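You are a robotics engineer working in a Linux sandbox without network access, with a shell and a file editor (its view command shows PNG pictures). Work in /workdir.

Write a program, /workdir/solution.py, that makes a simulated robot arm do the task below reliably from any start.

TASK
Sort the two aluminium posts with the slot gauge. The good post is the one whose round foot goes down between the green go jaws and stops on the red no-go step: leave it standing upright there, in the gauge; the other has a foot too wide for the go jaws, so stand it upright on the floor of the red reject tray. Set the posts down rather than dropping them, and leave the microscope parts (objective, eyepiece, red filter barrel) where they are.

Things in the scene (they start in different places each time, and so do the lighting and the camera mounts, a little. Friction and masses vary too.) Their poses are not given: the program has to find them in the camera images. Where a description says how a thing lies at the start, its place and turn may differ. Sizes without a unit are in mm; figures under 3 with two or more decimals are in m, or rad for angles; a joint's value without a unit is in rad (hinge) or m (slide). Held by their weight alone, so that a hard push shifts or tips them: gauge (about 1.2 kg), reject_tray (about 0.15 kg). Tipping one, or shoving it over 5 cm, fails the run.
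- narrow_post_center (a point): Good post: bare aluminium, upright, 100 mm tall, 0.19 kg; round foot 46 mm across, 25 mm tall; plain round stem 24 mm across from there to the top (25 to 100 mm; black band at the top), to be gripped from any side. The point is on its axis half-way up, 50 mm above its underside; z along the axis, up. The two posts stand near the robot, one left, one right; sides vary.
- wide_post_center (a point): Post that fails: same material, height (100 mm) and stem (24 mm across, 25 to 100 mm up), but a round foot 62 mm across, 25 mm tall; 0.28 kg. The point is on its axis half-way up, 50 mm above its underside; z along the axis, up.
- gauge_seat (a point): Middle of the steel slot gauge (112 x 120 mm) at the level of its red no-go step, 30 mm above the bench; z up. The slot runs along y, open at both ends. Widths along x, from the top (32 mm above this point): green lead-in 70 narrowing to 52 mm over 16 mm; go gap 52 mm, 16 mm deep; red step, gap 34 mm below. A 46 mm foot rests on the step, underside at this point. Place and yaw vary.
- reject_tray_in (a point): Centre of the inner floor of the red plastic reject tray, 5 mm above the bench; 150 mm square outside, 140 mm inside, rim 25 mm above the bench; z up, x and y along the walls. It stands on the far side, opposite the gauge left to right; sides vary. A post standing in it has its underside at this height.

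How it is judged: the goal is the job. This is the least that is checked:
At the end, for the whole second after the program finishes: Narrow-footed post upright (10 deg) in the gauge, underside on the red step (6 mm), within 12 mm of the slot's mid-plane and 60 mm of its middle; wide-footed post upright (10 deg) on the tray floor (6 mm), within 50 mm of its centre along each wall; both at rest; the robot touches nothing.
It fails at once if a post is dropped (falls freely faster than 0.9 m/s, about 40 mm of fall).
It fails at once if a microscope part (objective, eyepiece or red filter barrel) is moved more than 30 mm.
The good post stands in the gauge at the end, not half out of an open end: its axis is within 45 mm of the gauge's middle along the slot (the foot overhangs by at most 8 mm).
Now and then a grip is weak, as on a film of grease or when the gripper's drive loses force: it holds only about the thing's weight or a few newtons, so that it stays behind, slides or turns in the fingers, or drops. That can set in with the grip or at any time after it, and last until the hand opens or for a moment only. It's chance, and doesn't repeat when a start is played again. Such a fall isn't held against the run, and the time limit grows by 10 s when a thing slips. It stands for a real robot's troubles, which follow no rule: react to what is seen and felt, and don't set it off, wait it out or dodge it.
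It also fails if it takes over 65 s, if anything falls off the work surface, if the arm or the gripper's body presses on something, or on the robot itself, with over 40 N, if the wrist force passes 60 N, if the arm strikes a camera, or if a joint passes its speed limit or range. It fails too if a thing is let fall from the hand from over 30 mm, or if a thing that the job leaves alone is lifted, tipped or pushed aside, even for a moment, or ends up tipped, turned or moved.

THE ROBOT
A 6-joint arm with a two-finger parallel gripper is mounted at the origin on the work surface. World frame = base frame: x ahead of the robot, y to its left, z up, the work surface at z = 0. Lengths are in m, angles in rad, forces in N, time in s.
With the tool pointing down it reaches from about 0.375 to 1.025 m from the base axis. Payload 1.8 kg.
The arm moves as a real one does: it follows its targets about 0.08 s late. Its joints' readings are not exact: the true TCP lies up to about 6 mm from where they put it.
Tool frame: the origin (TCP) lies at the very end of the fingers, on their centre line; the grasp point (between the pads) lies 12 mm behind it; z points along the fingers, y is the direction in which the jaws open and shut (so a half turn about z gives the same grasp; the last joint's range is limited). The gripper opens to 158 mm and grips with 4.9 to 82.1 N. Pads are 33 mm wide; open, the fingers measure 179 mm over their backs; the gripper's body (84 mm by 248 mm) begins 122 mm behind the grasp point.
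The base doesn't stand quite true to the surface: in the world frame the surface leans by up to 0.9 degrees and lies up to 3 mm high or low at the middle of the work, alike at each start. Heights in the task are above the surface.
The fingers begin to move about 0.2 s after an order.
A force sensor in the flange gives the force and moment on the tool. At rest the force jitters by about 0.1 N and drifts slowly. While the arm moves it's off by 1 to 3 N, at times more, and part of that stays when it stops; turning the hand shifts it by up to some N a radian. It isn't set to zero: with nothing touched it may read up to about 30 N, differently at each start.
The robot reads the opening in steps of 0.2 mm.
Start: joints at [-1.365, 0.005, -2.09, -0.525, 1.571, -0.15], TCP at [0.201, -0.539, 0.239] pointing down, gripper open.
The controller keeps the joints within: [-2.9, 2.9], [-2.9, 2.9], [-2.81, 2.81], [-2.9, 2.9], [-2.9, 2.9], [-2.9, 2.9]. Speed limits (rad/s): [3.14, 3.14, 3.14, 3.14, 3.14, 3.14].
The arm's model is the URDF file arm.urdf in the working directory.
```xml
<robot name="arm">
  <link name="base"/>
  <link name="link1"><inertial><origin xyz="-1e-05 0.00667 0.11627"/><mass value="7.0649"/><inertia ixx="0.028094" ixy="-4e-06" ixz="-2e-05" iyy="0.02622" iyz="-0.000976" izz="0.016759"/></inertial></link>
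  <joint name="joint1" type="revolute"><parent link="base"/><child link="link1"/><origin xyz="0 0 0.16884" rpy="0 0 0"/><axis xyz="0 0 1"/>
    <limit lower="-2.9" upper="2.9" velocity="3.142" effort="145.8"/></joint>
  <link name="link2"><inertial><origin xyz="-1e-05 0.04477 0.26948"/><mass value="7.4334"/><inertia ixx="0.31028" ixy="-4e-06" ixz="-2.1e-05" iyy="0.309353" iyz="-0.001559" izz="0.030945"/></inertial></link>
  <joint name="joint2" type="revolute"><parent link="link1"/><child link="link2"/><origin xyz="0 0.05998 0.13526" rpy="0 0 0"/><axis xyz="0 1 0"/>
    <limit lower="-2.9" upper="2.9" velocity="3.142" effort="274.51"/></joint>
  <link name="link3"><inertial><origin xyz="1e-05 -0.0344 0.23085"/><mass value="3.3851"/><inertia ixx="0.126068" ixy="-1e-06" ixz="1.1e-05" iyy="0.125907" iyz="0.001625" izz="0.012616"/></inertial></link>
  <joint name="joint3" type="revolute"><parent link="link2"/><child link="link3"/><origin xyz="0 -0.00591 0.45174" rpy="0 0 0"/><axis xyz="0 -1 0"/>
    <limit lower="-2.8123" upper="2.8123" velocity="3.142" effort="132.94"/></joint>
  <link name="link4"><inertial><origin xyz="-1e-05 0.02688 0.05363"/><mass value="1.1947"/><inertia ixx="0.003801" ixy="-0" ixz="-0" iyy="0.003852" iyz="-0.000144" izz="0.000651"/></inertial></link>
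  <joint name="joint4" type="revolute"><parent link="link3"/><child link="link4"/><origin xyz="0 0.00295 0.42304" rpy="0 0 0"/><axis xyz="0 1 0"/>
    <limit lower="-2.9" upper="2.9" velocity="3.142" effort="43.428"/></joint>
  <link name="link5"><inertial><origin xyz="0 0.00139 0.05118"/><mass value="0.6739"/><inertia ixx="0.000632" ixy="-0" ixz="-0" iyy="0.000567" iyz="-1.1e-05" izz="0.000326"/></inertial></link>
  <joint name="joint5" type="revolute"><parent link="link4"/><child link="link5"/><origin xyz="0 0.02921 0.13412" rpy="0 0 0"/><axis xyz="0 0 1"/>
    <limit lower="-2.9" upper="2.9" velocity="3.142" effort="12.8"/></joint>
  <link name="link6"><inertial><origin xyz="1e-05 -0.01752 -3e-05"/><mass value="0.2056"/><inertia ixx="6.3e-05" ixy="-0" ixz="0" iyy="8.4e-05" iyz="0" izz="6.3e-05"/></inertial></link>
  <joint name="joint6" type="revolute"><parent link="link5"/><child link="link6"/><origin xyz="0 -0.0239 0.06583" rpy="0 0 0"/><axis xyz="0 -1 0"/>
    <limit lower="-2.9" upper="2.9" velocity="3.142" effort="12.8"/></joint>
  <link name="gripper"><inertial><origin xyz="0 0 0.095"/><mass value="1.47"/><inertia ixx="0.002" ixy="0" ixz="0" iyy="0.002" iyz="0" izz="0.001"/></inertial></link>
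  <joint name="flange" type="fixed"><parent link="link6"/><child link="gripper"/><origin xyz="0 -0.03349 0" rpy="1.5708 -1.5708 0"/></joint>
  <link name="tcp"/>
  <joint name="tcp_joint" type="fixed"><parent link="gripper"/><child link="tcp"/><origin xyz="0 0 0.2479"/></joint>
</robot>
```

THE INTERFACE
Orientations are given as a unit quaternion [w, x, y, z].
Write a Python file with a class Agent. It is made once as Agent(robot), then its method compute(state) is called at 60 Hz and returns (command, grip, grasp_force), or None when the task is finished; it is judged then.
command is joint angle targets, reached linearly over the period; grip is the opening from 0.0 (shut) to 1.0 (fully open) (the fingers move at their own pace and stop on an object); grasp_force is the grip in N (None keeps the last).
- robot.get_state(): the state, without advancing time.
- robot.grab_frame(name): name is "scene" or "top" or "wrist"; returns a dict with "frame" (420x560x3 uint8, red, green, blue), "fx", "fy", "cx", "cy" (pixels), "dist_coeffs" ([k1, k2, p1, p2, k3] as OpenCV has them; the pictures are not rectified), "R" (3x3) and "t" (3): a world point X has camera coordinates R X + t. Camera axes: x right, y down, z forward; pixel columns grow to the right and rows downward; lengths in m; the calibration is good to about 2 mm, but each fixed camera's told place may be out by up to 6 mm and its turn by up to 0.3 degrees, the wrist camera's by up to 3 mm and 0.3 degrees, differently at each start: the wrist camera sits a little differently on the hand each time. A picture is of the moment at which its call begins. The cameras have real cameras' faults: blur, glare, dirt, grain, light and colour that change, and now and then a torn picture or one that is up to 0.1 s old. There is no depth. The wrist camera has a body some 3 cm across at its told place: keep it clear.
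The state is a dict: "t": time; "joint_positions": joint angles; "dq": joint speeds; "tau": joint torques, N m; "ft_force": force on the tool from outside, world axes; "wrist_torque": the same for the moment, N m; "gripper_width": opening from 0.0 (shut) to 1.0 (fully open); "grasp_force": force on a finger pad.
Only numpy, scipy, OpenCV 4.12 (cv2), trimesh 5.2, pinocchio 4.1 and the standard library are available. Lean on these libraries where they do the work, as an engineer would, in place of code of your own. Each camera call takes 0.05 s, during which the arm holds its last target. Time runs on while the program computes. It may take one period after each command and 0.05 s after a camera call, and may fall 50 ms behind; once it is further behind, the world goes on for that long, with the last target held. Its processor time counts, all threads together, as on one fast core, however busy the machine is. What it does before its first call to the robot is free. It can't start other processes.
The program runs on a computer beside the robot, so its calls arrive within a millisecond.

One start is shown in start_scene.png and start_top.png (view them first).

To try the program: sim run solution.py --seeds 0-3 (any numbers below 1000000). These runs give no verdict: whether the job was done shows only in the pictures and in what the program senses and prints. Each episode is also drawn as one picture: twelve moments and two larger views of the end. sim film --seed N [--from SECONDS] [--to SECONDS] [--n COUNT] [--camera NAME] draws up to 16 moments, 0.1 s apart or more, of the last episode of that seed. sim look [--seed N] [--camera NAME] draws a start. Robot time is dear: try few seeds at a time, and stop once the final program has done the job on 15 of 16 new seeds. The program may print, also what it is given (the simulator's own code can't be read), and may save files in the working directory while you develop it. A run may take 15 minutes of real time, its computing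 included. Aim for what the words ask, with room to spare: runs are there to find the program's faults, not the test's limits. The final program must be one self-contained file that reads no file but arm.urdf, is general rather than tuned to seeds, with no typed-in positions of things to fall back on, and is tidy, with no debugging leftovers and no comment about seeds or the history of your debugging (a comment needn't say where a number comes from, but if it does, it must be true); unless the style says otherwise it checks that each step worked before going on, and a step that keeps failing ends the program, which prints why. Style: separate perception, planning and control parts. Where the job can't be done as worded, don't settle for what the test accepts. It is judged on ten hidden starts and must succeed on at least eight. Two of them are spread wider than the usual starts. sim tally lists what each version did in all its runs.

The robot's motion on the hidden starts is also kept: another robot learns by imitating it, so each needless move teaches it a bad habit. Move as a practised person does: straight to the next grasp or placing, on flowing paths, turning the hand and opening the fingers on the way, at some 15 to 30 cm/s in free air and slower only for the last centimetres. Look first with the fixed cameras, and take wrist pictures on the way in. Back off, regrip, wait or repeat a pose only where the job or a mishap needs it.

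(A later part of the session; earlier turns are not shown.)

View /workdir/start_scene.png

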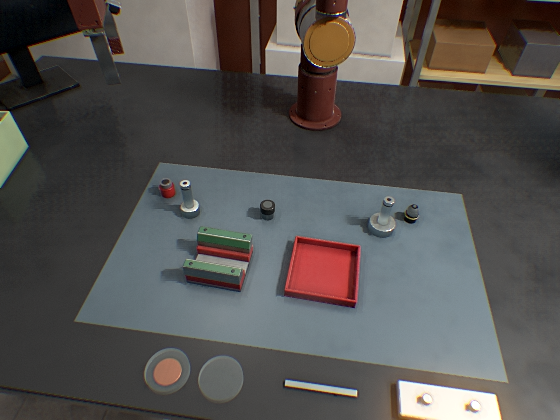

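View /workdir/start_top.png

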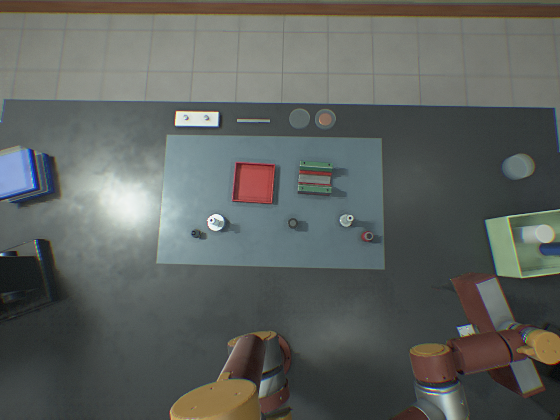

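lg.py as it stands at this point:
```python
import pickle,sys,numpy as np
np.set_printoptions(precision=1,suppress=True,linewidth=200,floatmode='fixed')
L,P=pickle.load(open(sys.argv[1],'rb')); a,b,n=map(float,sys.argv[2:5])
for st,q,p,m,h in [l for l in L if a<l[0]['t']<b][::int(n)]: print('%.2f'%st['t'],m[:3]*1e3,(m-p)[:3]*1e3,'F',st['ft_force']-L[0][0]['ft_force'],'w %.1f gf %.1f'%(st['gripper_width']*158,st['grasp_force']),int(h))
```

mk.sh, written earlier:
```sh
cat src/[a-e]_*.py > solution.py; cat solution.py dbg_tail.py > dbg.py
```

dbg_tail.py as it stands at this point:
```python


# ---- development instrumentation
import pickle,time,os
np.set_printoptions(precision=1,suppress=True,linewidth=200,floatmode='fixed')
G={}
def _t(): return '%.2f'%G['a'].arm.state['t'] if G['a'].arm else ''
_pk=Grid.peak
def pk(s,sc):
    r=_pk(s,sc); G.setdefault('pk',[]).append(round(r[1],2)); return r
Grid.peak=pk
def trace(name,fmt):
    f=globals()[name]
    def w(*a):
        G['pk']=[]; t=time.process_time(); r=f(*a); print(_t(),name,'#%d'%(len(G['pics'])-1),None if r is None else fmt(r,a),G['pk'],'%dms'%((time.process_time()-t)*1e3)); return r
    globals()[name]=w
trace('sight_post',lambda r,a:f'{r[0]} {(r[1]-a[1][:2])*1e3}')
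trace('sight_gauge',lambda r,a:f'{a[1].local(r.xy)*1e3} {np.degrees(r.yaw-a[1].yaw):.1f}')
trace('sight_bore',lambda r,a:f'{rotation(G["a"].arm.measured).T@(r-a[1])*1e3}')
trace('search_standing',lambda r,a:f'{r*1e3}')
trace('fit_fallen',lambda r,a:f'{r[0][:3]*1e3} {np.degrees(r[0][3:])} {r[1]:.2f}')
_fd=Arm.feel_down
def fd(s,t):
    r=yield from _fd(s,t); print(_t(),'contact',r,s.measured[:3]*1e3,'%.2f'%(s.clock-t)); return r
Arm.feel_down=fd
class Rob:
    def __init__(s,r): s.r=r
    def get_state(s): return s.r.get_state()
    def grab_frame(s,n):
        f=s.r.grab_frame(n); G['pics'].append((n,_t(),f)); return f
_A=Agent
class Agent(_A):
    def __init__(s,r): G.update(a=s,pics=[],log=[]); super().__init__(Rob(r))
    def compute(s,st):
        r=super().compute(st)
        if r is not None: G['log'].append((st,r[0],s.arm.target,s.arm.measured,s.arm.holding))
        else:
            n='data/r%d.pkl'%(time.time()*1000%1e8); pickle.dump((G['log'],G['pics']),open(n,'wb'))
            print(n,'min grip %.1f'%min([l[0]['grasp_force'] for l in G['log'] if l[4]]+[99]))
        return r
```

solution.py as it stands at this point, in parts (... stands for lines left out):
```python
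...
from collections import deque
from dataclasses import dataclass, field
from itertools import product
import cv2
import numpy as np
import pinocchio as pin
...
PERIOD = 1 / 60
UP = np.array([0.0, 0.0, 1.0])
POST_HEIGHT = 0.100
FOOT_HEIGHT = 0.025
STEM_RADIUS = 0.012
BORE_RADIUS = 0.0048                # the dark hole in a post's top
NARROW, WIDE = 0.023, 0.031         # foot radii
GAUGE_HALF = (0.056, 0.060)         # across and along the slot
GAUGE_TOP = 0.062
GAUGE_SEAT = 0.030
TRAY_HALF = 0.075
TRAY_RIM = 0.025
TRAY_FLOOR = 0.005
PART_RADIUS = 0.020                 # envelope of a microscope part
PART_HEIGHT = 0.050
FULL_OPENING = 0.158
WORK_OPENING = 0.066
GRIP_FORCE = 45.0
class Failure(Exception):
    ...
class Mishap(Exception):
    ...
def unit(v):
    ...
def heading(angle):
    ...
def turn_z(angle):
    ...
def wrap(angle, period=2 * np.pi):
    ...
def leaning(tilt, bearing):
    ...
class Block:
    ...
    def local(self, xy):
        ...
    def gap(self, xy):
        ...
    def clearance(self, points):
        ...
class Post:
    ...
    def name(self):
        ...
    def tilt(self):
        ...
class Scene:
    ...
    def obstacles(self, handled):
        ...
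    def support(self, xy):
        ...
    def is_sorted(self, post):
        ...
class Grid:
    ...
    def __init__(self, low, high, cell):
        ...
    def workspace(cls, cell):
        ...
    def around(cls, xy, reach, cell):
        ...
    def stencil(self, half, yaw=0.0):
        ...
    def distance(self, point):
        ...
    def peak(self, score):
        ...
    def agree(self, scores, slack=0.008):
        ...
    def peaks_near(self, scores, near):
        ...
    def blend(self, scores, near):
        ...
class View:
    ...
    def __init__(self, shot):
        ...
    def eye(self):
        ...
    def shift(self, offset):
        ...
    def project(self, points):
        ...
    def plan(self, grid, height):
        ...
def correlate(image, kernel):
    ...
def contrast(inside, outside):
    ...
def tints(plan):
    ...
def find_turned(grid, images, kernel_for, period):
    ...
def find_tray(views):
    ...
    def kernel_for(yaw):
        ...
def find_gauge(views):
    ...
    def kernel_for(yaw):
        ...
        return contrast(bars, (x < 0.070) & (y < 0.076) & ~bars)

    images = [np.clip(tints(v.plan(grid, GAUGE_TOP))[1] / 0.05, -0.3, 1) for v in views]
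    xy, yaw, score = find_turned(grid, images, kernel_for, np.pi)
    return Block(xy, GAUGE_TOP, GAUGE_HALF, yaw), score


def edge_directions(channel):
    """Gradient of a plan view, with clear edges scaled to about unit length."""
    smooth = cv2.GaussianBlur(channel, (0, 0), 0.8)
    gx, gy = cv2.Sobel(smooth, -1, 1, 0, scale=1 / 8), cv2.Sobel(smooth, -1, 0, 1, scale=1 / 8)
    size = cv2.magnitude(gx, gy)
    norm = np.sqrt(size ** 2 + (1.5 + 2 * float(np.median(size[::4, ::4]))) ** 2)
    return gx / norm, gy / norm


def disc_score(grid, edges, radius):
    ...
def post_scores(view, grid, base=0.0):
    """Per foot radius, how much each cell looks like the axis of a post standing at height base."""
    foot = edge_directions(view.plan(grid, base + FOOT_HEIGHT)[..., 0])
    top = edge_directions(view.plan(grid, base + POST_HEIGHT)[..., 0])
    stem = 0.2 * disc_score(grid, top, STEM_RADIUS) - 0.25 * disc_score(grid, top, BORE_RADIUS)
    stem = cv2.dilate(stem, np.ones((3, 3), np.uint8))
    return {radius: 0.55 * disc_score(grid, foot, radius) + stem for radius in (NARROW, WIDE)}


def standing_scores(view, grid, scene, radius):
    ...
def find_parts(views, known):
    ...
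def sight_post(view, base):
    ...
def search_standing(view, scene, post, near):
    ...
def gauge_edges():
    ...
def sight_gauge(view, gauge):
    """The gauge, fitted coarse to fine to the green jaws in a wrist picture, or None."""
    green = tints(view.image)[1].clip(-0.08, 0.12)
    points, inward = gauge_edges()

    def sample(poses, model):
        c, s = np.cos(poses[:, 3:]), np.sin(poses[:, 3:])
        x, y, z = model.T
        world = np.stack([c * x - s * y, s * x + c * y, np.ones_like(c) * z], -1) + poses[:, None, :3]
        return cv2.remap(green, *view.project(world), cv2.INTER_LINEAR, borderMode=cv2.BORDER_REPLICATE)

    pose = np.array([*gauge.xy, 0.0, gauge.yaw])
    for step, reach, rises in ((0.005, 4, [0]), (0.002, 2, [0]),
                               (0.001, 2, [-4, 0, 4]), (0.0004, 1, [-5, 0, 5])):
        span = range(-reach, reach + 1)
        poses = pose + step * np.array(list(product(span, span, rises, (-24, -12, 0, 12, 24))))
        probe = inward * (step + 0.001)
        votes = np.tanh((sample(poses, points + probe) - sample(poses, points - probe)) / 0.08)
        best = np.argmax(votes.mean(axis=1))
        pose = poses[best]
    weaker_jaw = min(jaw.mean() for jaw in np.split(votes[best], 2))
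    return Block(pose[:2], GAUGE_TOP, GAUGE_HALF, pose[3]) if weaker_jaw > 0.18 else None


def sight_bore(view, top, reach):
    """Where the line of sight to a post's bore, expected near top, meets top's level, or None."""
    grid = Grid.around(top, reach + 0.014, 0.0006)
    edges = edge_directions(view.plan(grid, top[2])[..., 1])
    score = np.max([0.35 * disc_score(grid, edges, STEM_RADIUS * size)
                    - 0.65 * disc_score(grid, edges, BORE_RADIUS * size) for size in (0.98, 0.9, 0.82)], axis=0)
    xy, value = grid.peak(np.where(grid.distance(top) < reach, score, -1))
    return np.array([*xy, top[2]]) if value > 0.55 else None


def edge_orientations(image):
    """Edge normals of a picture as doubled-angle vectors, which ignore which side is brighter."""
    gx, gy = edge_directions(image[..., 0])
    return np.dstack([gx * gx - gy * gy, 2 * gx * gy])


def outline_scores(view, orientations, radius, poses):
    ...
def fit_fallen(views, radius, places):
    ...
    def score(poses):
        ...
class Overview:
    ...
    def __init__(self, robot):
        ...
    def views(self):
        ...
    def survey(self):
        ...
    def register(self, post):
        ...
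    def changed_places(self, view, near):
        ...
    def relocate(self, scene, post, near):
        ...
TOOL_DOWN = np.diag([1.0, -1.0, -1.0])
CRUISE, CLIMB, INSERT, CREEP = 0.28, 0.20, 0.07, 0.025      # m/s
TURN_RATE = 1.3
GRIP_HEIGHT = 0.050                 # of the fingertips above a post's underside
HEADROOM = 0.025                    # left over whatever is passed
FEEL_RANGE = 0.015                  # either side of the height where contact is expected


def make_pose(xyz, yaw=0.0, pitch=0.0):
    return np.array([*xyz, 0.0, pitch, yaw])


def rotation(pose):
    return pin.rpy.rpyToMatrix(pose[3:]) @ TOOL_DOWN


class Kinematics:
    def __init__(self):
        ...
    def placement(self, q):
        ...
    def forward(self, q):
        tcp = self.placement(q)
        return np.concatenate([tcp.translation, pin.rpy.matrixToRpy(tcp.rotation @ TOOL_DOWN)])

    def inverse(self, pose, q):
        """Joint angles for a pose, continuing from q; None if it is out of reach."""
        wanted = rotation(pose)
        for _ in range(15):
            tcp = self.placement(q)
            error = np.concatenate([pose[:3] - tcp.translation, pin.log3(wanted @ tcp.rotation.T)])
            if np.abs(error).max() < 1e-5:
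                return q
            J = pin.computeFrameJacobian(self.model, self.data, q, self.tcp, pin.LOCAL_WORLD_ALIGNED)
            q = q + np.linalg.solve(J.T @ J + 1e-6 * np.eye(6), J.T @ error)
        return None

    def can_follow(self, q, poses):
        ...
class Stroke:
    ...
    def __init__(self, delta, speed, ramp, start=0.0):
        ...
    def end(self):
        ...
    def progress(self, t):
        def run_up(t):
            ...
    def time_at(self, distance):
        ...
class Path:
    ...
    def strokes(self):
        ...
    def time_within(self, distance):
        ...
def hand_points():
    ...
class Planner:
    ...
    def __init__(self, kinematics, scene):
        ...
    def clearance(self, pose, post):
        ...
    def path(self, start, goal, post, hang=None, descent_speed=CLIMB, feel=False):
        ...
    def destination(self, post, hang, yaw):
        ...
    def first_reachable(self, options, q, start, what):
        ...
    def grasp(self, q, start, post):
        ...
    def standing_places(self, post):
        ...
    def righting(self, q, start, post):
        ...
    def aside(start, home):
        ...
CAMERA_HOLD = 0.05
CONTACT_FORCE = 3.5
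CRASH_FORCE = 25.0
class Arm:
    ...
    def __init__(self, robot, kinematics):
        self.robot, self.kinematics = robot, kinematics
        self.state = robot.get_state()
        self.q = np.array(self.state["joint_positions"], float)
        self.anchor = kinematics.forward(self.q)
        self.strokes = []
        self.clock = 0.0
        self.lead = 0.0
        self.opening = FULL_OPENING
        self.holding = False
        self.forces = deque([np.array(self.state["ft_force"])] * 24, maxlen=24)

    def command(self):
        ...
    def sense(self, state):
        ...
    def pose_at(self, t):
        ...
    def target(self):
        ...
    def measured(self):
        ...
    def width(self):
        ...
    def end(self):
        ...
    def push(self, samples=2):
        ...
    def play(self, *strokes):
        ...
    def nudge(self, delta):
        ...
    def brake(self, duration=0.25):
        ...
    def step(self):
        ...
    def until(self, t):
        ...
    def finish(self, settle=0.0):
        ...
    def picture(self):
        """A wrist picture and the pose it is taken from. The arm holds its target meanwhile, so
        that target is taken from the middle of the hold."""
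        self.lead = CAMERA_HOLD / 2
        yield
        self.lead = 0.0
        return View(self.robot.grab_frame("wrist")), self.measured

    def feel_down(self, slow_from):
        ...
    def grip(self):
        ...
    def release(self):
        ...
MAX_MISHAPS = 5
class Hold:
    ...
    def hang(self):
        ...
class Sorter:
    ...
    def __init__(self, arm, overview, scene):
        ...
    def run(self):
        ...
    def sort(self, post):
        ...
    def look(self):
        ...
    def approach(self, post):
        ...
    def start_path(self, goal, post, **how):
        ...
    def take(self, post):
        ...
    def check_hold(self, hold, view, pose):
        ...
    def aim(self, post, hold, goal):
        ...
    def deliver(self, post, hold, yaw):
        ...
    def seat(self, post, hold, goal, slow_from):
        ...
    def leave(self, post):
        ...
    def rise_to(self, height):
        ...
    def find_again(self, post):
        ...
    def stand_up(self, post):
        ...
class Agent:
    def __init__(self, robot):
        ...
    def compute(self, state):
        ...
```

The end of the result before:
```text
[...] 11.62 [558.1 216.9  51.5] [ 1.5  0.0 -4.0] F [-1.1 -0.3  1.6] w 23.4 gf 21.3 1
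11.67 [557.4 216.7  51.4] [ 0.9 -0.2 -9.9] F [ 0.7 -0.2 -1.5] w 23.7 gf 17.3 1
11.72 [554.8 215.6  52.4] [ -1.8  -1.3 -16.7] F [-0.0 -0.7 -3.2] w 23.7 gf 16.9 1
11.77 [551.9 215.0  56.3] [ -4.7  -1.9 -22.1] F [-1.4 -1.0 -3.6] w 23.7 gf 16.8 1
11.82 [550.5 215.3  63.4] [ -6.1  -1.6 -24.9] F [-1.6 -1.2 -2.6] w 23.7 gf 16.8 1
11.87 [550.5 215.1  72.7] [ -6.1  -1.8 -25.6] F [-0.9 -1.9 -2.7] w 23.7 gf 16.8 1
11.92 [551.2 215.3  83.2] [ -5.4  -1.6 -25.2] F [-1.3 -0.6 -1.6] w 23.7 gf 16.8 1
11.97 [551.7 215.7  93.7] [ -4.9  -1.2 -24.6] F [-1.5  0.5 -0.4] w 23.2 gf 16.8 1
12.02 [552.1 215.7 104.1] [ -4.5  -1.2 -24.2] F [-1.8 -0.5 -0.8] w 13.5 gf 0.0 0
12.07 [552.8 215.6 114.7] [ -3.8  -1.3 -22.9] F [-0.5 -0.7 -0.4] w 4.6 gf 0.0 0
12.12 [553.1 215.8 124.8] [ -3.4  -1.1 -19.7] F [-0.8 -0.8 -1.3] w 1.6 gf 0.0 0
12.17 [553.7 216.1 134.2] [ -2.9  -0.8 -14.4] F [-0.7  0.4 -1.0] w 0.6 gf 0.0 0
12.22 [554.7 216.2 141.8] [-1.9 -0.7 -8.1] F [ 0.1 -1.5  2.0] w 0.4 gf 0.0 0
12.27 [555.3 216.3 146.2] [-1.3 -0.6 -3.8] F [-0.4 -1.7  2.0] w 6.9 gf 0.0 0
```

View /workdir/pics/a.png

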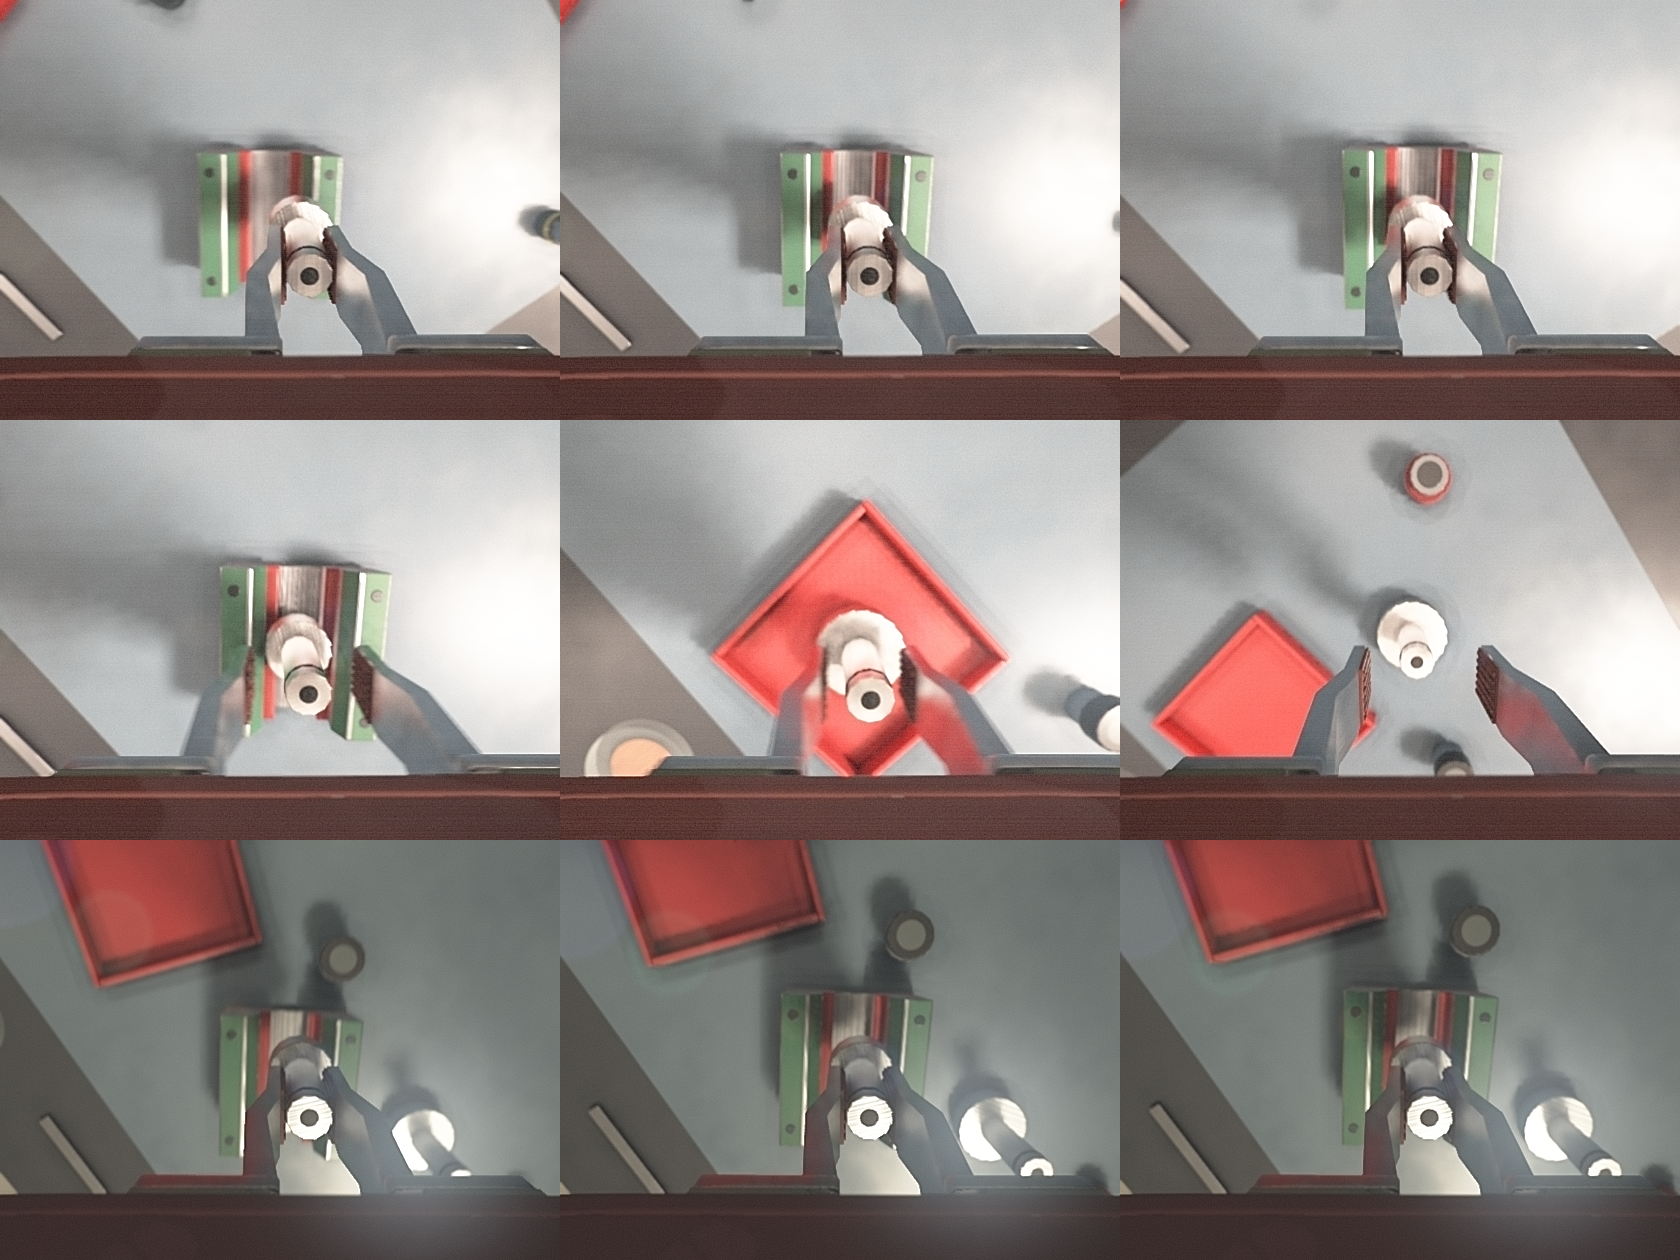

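```bash
cd /workdir; cat > ed.py <<'E'
import glob
def sub(a,b):
    hits=[f for f in glob.glob('src/*.py') if a in open(f).read()]
    assert len(hits)==1 and open(hits[0]).read().count(a)==1,(a,hits)
    s=open(hits[0]).read(); open(hits[0],'w').write(s.replace(a,b))
E
python - <<'E'
from ed import sub
sub('''    weaker_jaw = min(jaw.mean() for jaw in np.split(votes[best], 2))
    return Block(pose[:2], GAUGE_TOP, GAUGE_HALF, pose[3]) if weaker_jaw > 0.18 else None''',
'''    seen = Block(pose[:2], GAUGE_TOP, GAUGE_HALF, pose[3])
    unhidden = points[:, 1] * seen.local(view.eye[:2])[1] > 0      # the fingers cover the other half
    return seen if min(votes[best, unhidden & (s * points[:, 0] > 0)].mean() for s in (-1, 1)) > 0.15 else None''')
sub("base + FOOT_HEIGHT)[..., 0])","base + FOOT_HEIGHT))")
sub("base + POST_HEIGHT)[..., 0])","base + POST_HEIGHT))")
sub("top[2])[..., 1])","top[2]))")
sub("edge_directions(image[..., 0])","edge_directions(image)")
sub('''def edge_directions(channel):
    """Gradient of a plan view, with clear edges scaled to about unit length."""
    smooth = cv2.GaussianBlur(channel, (0, 0), 0.8)
''','''def edge_directions(image):
    """Gradient of the darkest colour channel, in which bare metal stands out from anything coloured.
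    Clear edges are scaled to about unit length."""
    smooth = np.minimum.reduce(cv2.split(cv2.GaussianBlur(image, (0, 0), 0.8)))
''')
sub('''        self.state = robot.get_state()
        self.q = np.array(self.state["joint_positions"], float)
''','''        view = View(robot.grab_frame("wrist"))
        self.state = robot.get_state()
        self.q = np.array(self.state["joint_positions"], float)
        self.tcp_in_camera = pin.SE3(view.R, view.t) * kinematics.placement(self.q)
''')
sub('''        return View(self.robot.grab_frame("wrist")), self.measured''','''        view = View(self.robot.grab_frame("wrist"))
        return view, to_pose(pin.SE3(view.R, view.t).inverse() * self.tcp_in_camera)''')
sub('''        tcp = self.placement(q)
        return np.concatenate([tcp.translation, pin.rpy.matrixToRpy(tcp.rotation @ TOOL_DOWN)])''','''        return to_pose(self.placement(q))''')
sub('''def rotation(pose):''','''def to_pose(placement):
    return np.concatenate([placement.translation, pin.rpy.matrixToRpy(placement.rotation @ TOOL_DOWN)])


def rotation(pose):''')
s=open('dbg_tail.py').read()
s=s.replace("s.measured[:3]*1e3,'%.2f'","s.measured[:3]*1e3,'trk',rotation(s.target).T@(s.measured-s.target)[:3]*1e3,'%.2f'")
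open('dbg_tail.py','w').write(s)
E
sh mk.sh; sim run dbg.py --seeds 4-11 > o.txt; grep -v 'bore.*\[-[67]\.' o.txt; sim tally
```

```text
seed 4: ran (14.36 s, 0.26 s of it while the program computed)
  peaks (forces smoothed over 0.04 s; joint_speed as a share of its limit): {'wrist_N': 6.31, 'joint_speed': 0.38}
  printed:
    2.46 sight_post #3 0.023 [12.0  0.0] [0.86, 0.24] 7ms
    2.71 sight_post #4 0.023 [0.0 0.0] [0.88, 0.27] 8ms
    3.51 sight_bore #5 [-1.1 -0.1  0.0] [0.81] 7ms
    5.21 sight_gauge #7 [4.1 3.9] 4.1 [] 14ms
    5.51 sight_gauge #8 [0.2 0.8] 0.0 [] 13ms
    6.46 contact [-3.1 -0.3  5.2] [638.7 111.2  77.8] trk [-0.2 -0.4 -2.1] 0.67
    6.84 sight_post #9 0.023 [ 2.0 -1.0] [0.81, 0.43] 7ms
    8.22 sight_post #10 0.031 [10.0  2.0] [0.31, 0.9] 11ms
    8.47 sight_post #11 0.031 [ 0.0 -1.0] [0.38, 0.83] 8ms
    9.32 sight_bore #12 [ 0.2 -0.4  0.0] [0.84] 6ms
    11.97 contact [-2.3  0.7  7.2] [ 655.8 -127.3   61.6] trk [-0.3 -0.7 -2.8] 0.35
    12.36 sight_post #15 0.031 [ 2.0 -1.0] [0.44, 0.85] 7ms
    Done: the narrow post stands in the gauge and the wide post in the tray.
    data/r16796590.pkl min grip 45.0
seed 5: ran (14.92 s, 0.27 s of it while the program computed)
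  peaks (forces smoothed over 0.04 s; joint_speed as a share of its limit): {'wrist_N': 7.3, 'joint_speed': 0.33}
  printed:
    3.05 sight_post #3 0.023 [ 4.0 -1.0] [0.87, 0.42] 9ms
    3.30 sight_post #4 0.023 [0.0 0.0] [0.81, 0.37] 7ms
    3.98 sight_bore #5 [-1.0 -0.6  0.0] [0.95] 10ms
    5.80 sight_gauge #7 [6.1 4.3] -2.3 [] 13ms
    6.12 sight_gauge #8 [0.4 0.1] -0.4 [] 7ms
    6.78 contact [-3.1  0.3  6.4] [ 687.3 -162.5   86.2] trk [ 1.1 -2.0 -3.6] 0.40
    7.17 sight_post #9 0.023 [3.0 0.0] [0.75, 0.52] 12ms
    8.47 sight_post #10 0.031 [5.0 1.0] [0.25, 0.86] 7ms
    8.72 sight_post #11 0.031 [ 1.0 -1.0] [0.29, 0.83] 7ms
    9.57 sight_bore #12 [-0.6 -1.3  0.0] [0.96] 7ms
    12.48 contact [-2.3  0.0  3.8] [654.6 157.8  53.3] trk [-0.0 -0.3 -2.2] 0.65
    12.87 sight_post #15 0.031 [ 2.0 -2.0] [0.42, 0.81] 7ms
    Done: the narrow post stands in the gauge and the wide post in the tray.
    data/r16797130.pkl min grip 45.0
seed 6: ran (13.82 s, 0.26 s of it while the program computed)
  peaks (forces smoothed over 0.04 s; joint_speed as a share of its limit): {'wrist_N': 6.52, 'joint_speed': 0.25}
  printed:
    2.76 sight_post #3 0.023 [4.0 5.0] [0.82, 0.34] 11ms
    3.01 sight_post #4 0.023 [ 0.0 -1.0] [0.82, 0.29] 7ms
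    3.71 sight_bore #5 [-2.0  0.1 -0.0] [0.79] 7ms
    5.11 sight_gauge #7 [4.8 5.1] -2.1 [] 18ms
    5.41 sight_gauge #8 [-0.3  1.6] -0.1 [] 16ms
    6.33 contact [-2.0 -0.2  4.7] [629.3  95.9  79.0] trk [-0.0 -0.7 -2.4] 0.64
    6.71 sight_post #9 0.023 [2.0 0.0] [0.78, 0.42] 7ms
    7.88 sight_post #10 0.031 [6.0 2.0] [0.32, 0.89] 7ms
    8.12 sight_post #11 0.031 [1.0 1.0] [0.28, 0.76] 11ms
    8.97 sight_bore #12 [-1.0 -1.2  0.0] [0.86] 7ms
    11.44 contact [-1.7  0.8  4.2] [ 599.1 -275.3   60.9] trk [ 0.1 -1.1 -3.4] 0.40
    11.82 sight_post #15 0.031 [3.0 1.0] [0.33, 0.78] 10ms
    Done: the narrow post stands in the gauge and the wide post in the tray.
    data/r16796426.pkl min grip 45.0
seed 7: ran (15.94 s, 0.26 s of it while the program computed)
  peaks (forces smoothed over 0.04 s; joint_speed as a share of its limit): {'wrist_N': 5.75, 'joint_speed': 0.3}
  printed:
    3.46 sight_post #3 0.023 [6.0 1.0] [0.85, 0.26] 7ms
    3.71 sight_post #4 0.023 [1.0 0.0] [0.85, 0.23] 11ms
    4.41 sight_bore #5 [-1.3 -2.5  0.0] [0.82] 7ms
    6.33 sight_gauge #7 [4.2 2.8] 1.1 [] 15ms
    6.64 sight_gauge #8 [-0.6  0.4] 0.0 [] 12ms
    7.24 contact [-1.6  0.6  4.2] [ 665.7 -105.5   87.1] trk [-0.2 -1.1 -2.8] 0.33
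    7.62 sight_post #9 0.023 [3.0 3.0] [0.69, 0.52] 11ms
    9.19 sight_post #10 0.031 [9.0 1.0] [0.28, 0.92] 11ms
    9.44 sight_post #11 0.031 [1.0 0.0] [0.36, 0.84] 7ms
    10.28 sight_bore #12 [-1.0 -0.5  0.0] [0.91] 7ms
    13.51 contact [-2.5  0.0  4.6] [672.4 132.1  53.0] trk [ 0.0 -0.2 -2.0] 0.66
    13.89 sight_post #15 0.031 [ 2.0 -1.0] [0.38, 0.81] 11ms
    Done: the narrow post stands in the gauge and the wide post in the tray.
    data/r16798112.pkl min grip 45.0
seed 8: ran (15.06 s, 0.24 s of it while the program computed)
  peaks (forces smoothed over 0.04 s; joint_speed as a share of its limit): {'wrist_N': 5.5, 'joint_speed': 0.25}
  printed:
    3.51 sight_post #3 0.023 [-2.0  4.0] [0.89, 0.25] 10ms
    3.76 sight_post #4 0.023 [0.0 1.0] [0.89, 0.24] 11ms
    4.46 sight_bore #5 [-1.1 -2.6  0.0] [0.85] 11ms
    5.78 sight_gauge #7 [-0.1  6.5] 0.7 [] 7ms
    6.08 sight_gauge #8 [0.4 0.9] -0.4 [] 10ms
    6.91 contact [-2.4 -1.0  4.5] [655.2 302.1  80.8] trk [ 0.0 -0.2 -2.1] 0.55
    7.29 sight_post #9 0.023 [1.0 1.0] [0.78, 0.44] 7ms
    9.14 sight_post #10 0.031 [-1.0  4.0] [0.34, 0.89] 7ms
    9.39 sight_post #11 0.031 [0.0 0.0] [0.36, 0.79] 10ms
    10.22 sight_bore #12 [-2.0 -0.4 -0.0] [0.81] 8ms
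    12.68 contact [-2.0  0.8  5.6] [ 657.8 -293.3   60.8] trk [ 0.6 -0.6 -2.9] 0.38
    13.06 sight_post #15 0.031 [0.0 2.0] [0.4, 0.77] 11ms
    Done: the narrow post stands in the gauge and the wide post in the tray.
    data/r16808898.pkl min grip 45.0
seed 9: ran (13.56 s, 0.24 s of it while the program computed)
  peaks (forces smoothed over 0.04 s; joint_speed as a share of its limit): {'wrist_N': 6.0, 'joint_speed': 0.25}
  printed:
    2.54 sight_post #3 0.023 [ 1.0 -1.0] [0.81, 0.44] 7ms
    2.79 sight_post #4 0.023 [-1.0  0.0] [0.85, 0.48] 11ms
    3.49 sight_bore #5 [-2.0 -0.4 -0.0] [0.98] 7ms
    4.67 sight_gauge #7 [ 2.3 -6.4] 0.3 [] 13ms
    4.99 sight_gauge #8 [0.2 0.4] -0.3 [] 15ms
    5.81 contact [-1.3  0.1  4.0] [ 685.0 -111.2   81.8] trk [ 0.1 -1.3 -3.1] 0.55
    6.19 sight_post #9 0.023 [2.0 2.0] [0.72, 0.56] 8ms
    7.71 sight_post #10 0.031 [ 3.0 -2.0] [0.4, 0.81] 7ms
    7.96 sight_post #11 0.031 [0.0 1.0] [0.37, 0.82] 8ms
    8.79 sight_bore #12 [-1.2 -0.7 -0.0] [0.96] 7ms
    11.14 contact [-2.9 -0.6  4.4] [690.9 195.1  55.7] trk [ 0.1 -0.4 -2.3] 0.56
    11.53 sight_post #15 0.031 [2.0 1.0] [0.45, 0.84] 10ms
    Done: the narrow post stands in the gauge and the wide post in the tray.
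    data/r16808418.pkl min grip 45.0
seed 10: ran (21.07 s, 0.33 s of it while the program computed)
  peaks (forces smoothed over 0.04 s; joint_speed as a share of its limit): {'wrist_N': 10.73, 'joint_speed': 0.47}
  printed:
    2.94 sight_post #3 0.023 [ 8.0 -1.0] [0.86, 0.3] 7ms
    3.19 sight_post #4 0.023 [-1.0  0.0] [0.8, 0.22] 7ms
    3.89 sight_bore #5 [-1.6 -3.5  0.0] [0.81] 7ms
    5.33 sight_gauge #7 [0.5 7.9] 2.3 [] 11ms
    5.64 sight_gauge #8 [-2.4 -0.6] 1.2 [] 5ms
    5.74 sight_gauge #9 [0.5 1.3] -0.3 [] 9ms
    6.51 contact [-1.2  0.4  4.0] [657.7 173.4  80.0] trk [-0.4 -0.5 -2.5] 0.60
    6.89 sight_post #10 0.023 [ 2.0 -1.0] [0.72, 0.38] 10ms
    8.06 sight_post #11 0.031 [2.0 3.0] [0.29, 0.84] 7ms
    8.31 sight_post #12 0.031 [ 0.0 -1.0] [0.21, 0.69] 11ms
    9.16 sight_bore #13 [-0.3 -0.1  0.0] [0.73] 10ms
    wide post: it slipped out of the fingers
    10.54 search_standing #14 [542.4 285.4   0.0] [0.8] 91ms
    11.18 sight_post #15 0.031 [-1.0  1.0] [0.33, 0.81] 7ms
    11.43 sight_post #16 0.031 [0.0 0.0] [0.33, 0.79] 7ms
    12.28 sight_bore #17 [-0.5 -1.5  0.0] [0.91] 11ms
    15.74 contact [-3.6  1.6  4.7] [ 614.3 -314.9   66.1] trk [-0.9 -0.4 -1.4] 0.11
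    16.96 contact [-1.2  0.3  4.6] [ 615.3 -316.8   66.1] trk [ 1.2 -1.0 -5.3] 1.33
    18.01 contact [-1.9  1.6  4.5] [ 614.2 -316.0   66.0] trk [ 0.1 -0.0 -5.0] 2.38
    19.06 contact [-3.0  2.2  4.2] [ 613.8 -315.7   66.1] trk [-0.3  0.3 -4.8] 3.43
    Stopped: the wide post does not go down to its place.
    data/r16817225.pkl min grip 0.0
seed 11: ran (14.42 s, 0.25 s of it while the program computed)
  peaks (forces smoothed over 0.04 s; joint_speed as a share of its limit): {'wrist_N': 6.95, 'joint_speed': 0.39}
  printed:
    2.57 sight_post #3 0.023 [12.0  4.0] [0.87, 0.28] 7ms
    2.82 sight_post #4 0.023 [0.0 0.0] [0.87, 0.27] 11ms
    3.63 sight_bore #5 [-1.3  1.5  0.0] [0.9] 7ms
    5.02 sight_gauge #7 [2.5 8.9] 0.0 [] 7ms
    5.32 sight_gauge #8 [-0.2  1.9] -0.7 [] 10ms
    6.25 contact [-2.7 -0.4  6.2] [596.3  75.4  78.8] trk [-0.7 -0.9 -2.6] 0.65
    6.63 sight_post #9 0.023 [ 3.0 -1.0] [0.78, 0.4] 8ms
    7.85 sight_post #10 0.031 [10.0  6.0] [0.34, 0.84] 8ms
    8.10 sight_post #11 0.031 [0.0 1.0] [0.37, 0.81] 7ms
    8.93 sight_bore #12 [ 0.7 -0.8 -0.0] [0.85] 10ms
    12.03 contact [-1.1  1.0  4.7] [ 518.4 -249.0   63.5] trk [-0.8 -1.1 -2.9] 0.28
    12.42 sight_post #15 0.031 [ 2.0 -1.0] [0.47, 0.84] 10ms
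    Done: the narrow post stands in the gauge and the wide post in the tray.
    data/r16809026.pkl min grip 44.8
seed 4 drawn, picture: /workdir/pics/film_28_4.png
seed 5 drawn, picture: /workdir/pics/film_28_5.png
seed 6 drawn, picture: /workdir/pics/film_28_6.png
seed 7 drawn, picture: /workdir/pics/film_28_7.png
seed 8 drawn, picture: /workdir/pics/film_28_8.png
seed 9 drawn, picture: /workdir/pics/film_28_9.png
seed 10 drawn, picture: /workdir/pics/film_28_10.png
seed 11 drawn, picture: /workdir/pics/film_28_11.png
8 run
version 1, grab.py: 14 runs, on seeds 0-13; peak wrist force 1 N, highest fall 0 mm, largest shift of a thing to be left alone 0 mm
version 2, explore.py: 3 runs, on seeds 0-1,3; peak wrist force 22 N, highest fall 0 mm, largest shift of a thing to be left alone 0 mm
version 3, dbg.py: 3 runs, on seeds 0-2; peak wrist force 7 N, highest fall 0 mm, largest shift of a thing to be left alone 0 mm
version 4, dbg.py: 8 runs, on seeds 4-11; peak wrist force 11 N, highest fall 0 mm, largest shift of a thing to be left alone 0 mm
The program as it stands hasn't run.
```

```bash
cd /workdir; cat > t3.py <<'E'
import pickle,glob
exec(open('solution.py').read())
np.set_printoptions(precision=4,suppress=True,linewidth=200)
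A=[];b=[];Z=[]
for f in glob.glob('data/r*.pkl'):
    L,P=pickle.load(open(f,'rb')); h=np.array([l[4] for l in L]+[0],int); d=np.diff(h)
    for i,j in zip(np.where(d>0)[0],np.where(d<0)[0]):
        p,q=L[i][3],L[j-8][3]
        if np.linalg.norm((p-q)[:2])<0.05 or j==len(L)-1: continue
        s=0.03 if q[2]>0.072 else 0.005
        A.append([*(q-p)[:2],1]); b.append(q[2]-p[2]-s)
        # height of the post's top by triangulating the bore between the first approach picture and the last
        t=L[i][0]['t']; W=[View(x[2]) for x in P if x[0]=='wrist' and x[1] and t-1.3<float(x[1])<t-0.3]
        best=[]
        for z in np.arange(-0.02,0.021,0.004):
            g=Grid.around(p,0.045,0.0006); r=NARROW if s==0.03 else WIDE
            best.append(sum(disc_score(g,edge_directions(w.plan(g,z+0.025)),r).max() for w in W))
        Z.append([*p[:2],-0.02+0.004*np.argmax(best)])
A=np.array(A);b=np.array(b);c=np.linalg.lstsq(A,b,rcond=None)[0]; print(c,(A@c-b)*1e3); print(np.array(Z).T)
E
python t3.py; python lg.py data/r16817225.pkl 9.0 9.9 3
```

```text
[ 0.0043 -0.0128  0.0037] [-0.2688  0.6859 -0.389   0.388   0.2054  0.0136 -0.3376 -0.1216  1.2395 -0.9991  0.526  -0.6005 -0.5782  0.2862  0.0959  0.3866 -0.5306  0.2998 -0.3554 -0.051   0.1049]
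[[ 0.4383  0.4901  0.4915  0.5534  0.5427  0.518   0.5104  0.5492  0.4641  0.5036  0.4793  0.529   0.4601  0.4137  0.468   0.4309  0.4412  0.4866  0.579   0.515   0.5111]
 [-0.0716  0.2085 -0.0447  0.2151 -0.1617  0.0826  0.1842 -0.0302 -0.2533  0.275   0.2645 -0.1588  0.1864 -0.2084 -0.1306  0.1433  0.0603 -0.1373 -0.1135 -0.0031 -0.0003]
 [ 0.     -0.004  -0.004  -0.008  -0.008   0.      0.      0.004  -0.008  -0.004   0.      0.008  -0.008   0.004   0.004   0.     -0.012   0.      0.      0.004   0.    ]]
9.01 [547.4 290.6  51.9] [0.5 1.6 1.9] F [ 0.3  1.7 -0.0] w 42.9 gf 0.0 0
9.06 [547.4 290.3  51.6] [0.5 1.3 1.6] F [ 0.8  0.9 -0.3] w 28.7 gf 0.0 0
9.11 [547.4 290.4  51.5] [0.5 1.5 1.5] F [0.5 0.8 0.7] w 23.2 gf 45.0 0
9.16 [547.5 290.5  51.5] [0.5 1.5 1.1] F [-0.5  0.8  2.6] w 23.2 gf 45.0 1
9.26 [547.6 290.5  51.5] [ 0.7  1.5 -0.5] F [-0.3  0.7  2.7] w 23.2 gf 45.0 1
9.31 [547.4 290.5  51.3] [ 0.4  1.5 -4.3] F [0.3 1.2 0.2] w 23.9 gf 9.3 1
9.36 [546.9 290.1  51.1] [ -0.0   1.2 -10.2] F [ 1.8  1.6 -1.7] w 23.9 gf 6.5 1
9.41 [545.0 288.9  52.5] [ -1.9  -0.1 -16.6] F [ 0.5  0.4 -2.8] w 23.9 gf 6.2 1
9.46 [543.0 288.1  57.0] [ -3.9  -0.9 -21.4] F [ 0.7  0.1 -3.9] w 23.9 gf 6.2 1
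9.51 [541.6 288.1  64.2] [ -5.3  -0.9 -24.1] F [ 0.0  0.6 -2.4] w 23.9 gf 6.2 1
9.56 [541.3 287.9  73.2] [ -5.7  -0.7 -25.1] F [-0.4  1.8 -2.6] w 23.9 gf 6.2 1
9.61 [541.9 288.0  83.6] [ -5.3   0.7 -24.7] F [ 0.3  1.8 -1.3] w 23.9 gf 6.2 1
9.66 [542.1 288.6  94.3] [ -5.3   3.8 -23.4] F [ 0.7  2.7 -0.4] w 23.4 gf 6.1 1
9.71 [542.4 287.9 104.6] [ -5.5   7.4 -20.9] F [-0.3  2.1 -0.4] w 12.3 gf 0.0 0
9.76 [543.4 285.4 114.4] [ -4.9   9.3 -17.8] F [0.5 1.4 0.6] w 4.2 gf 0.0 0
9.81 [544.4 281.5 122.7] [ -4.3   8.9 -14.5] F [-0.7  1.3  1.1] w 1.4 gf 0.0 0
9.86 [545.0 277.2 129.3] [ -4.0   6.5 -10.8] F [-0.4  1.0  1.2] w 0.6 gf 0.0 0
```

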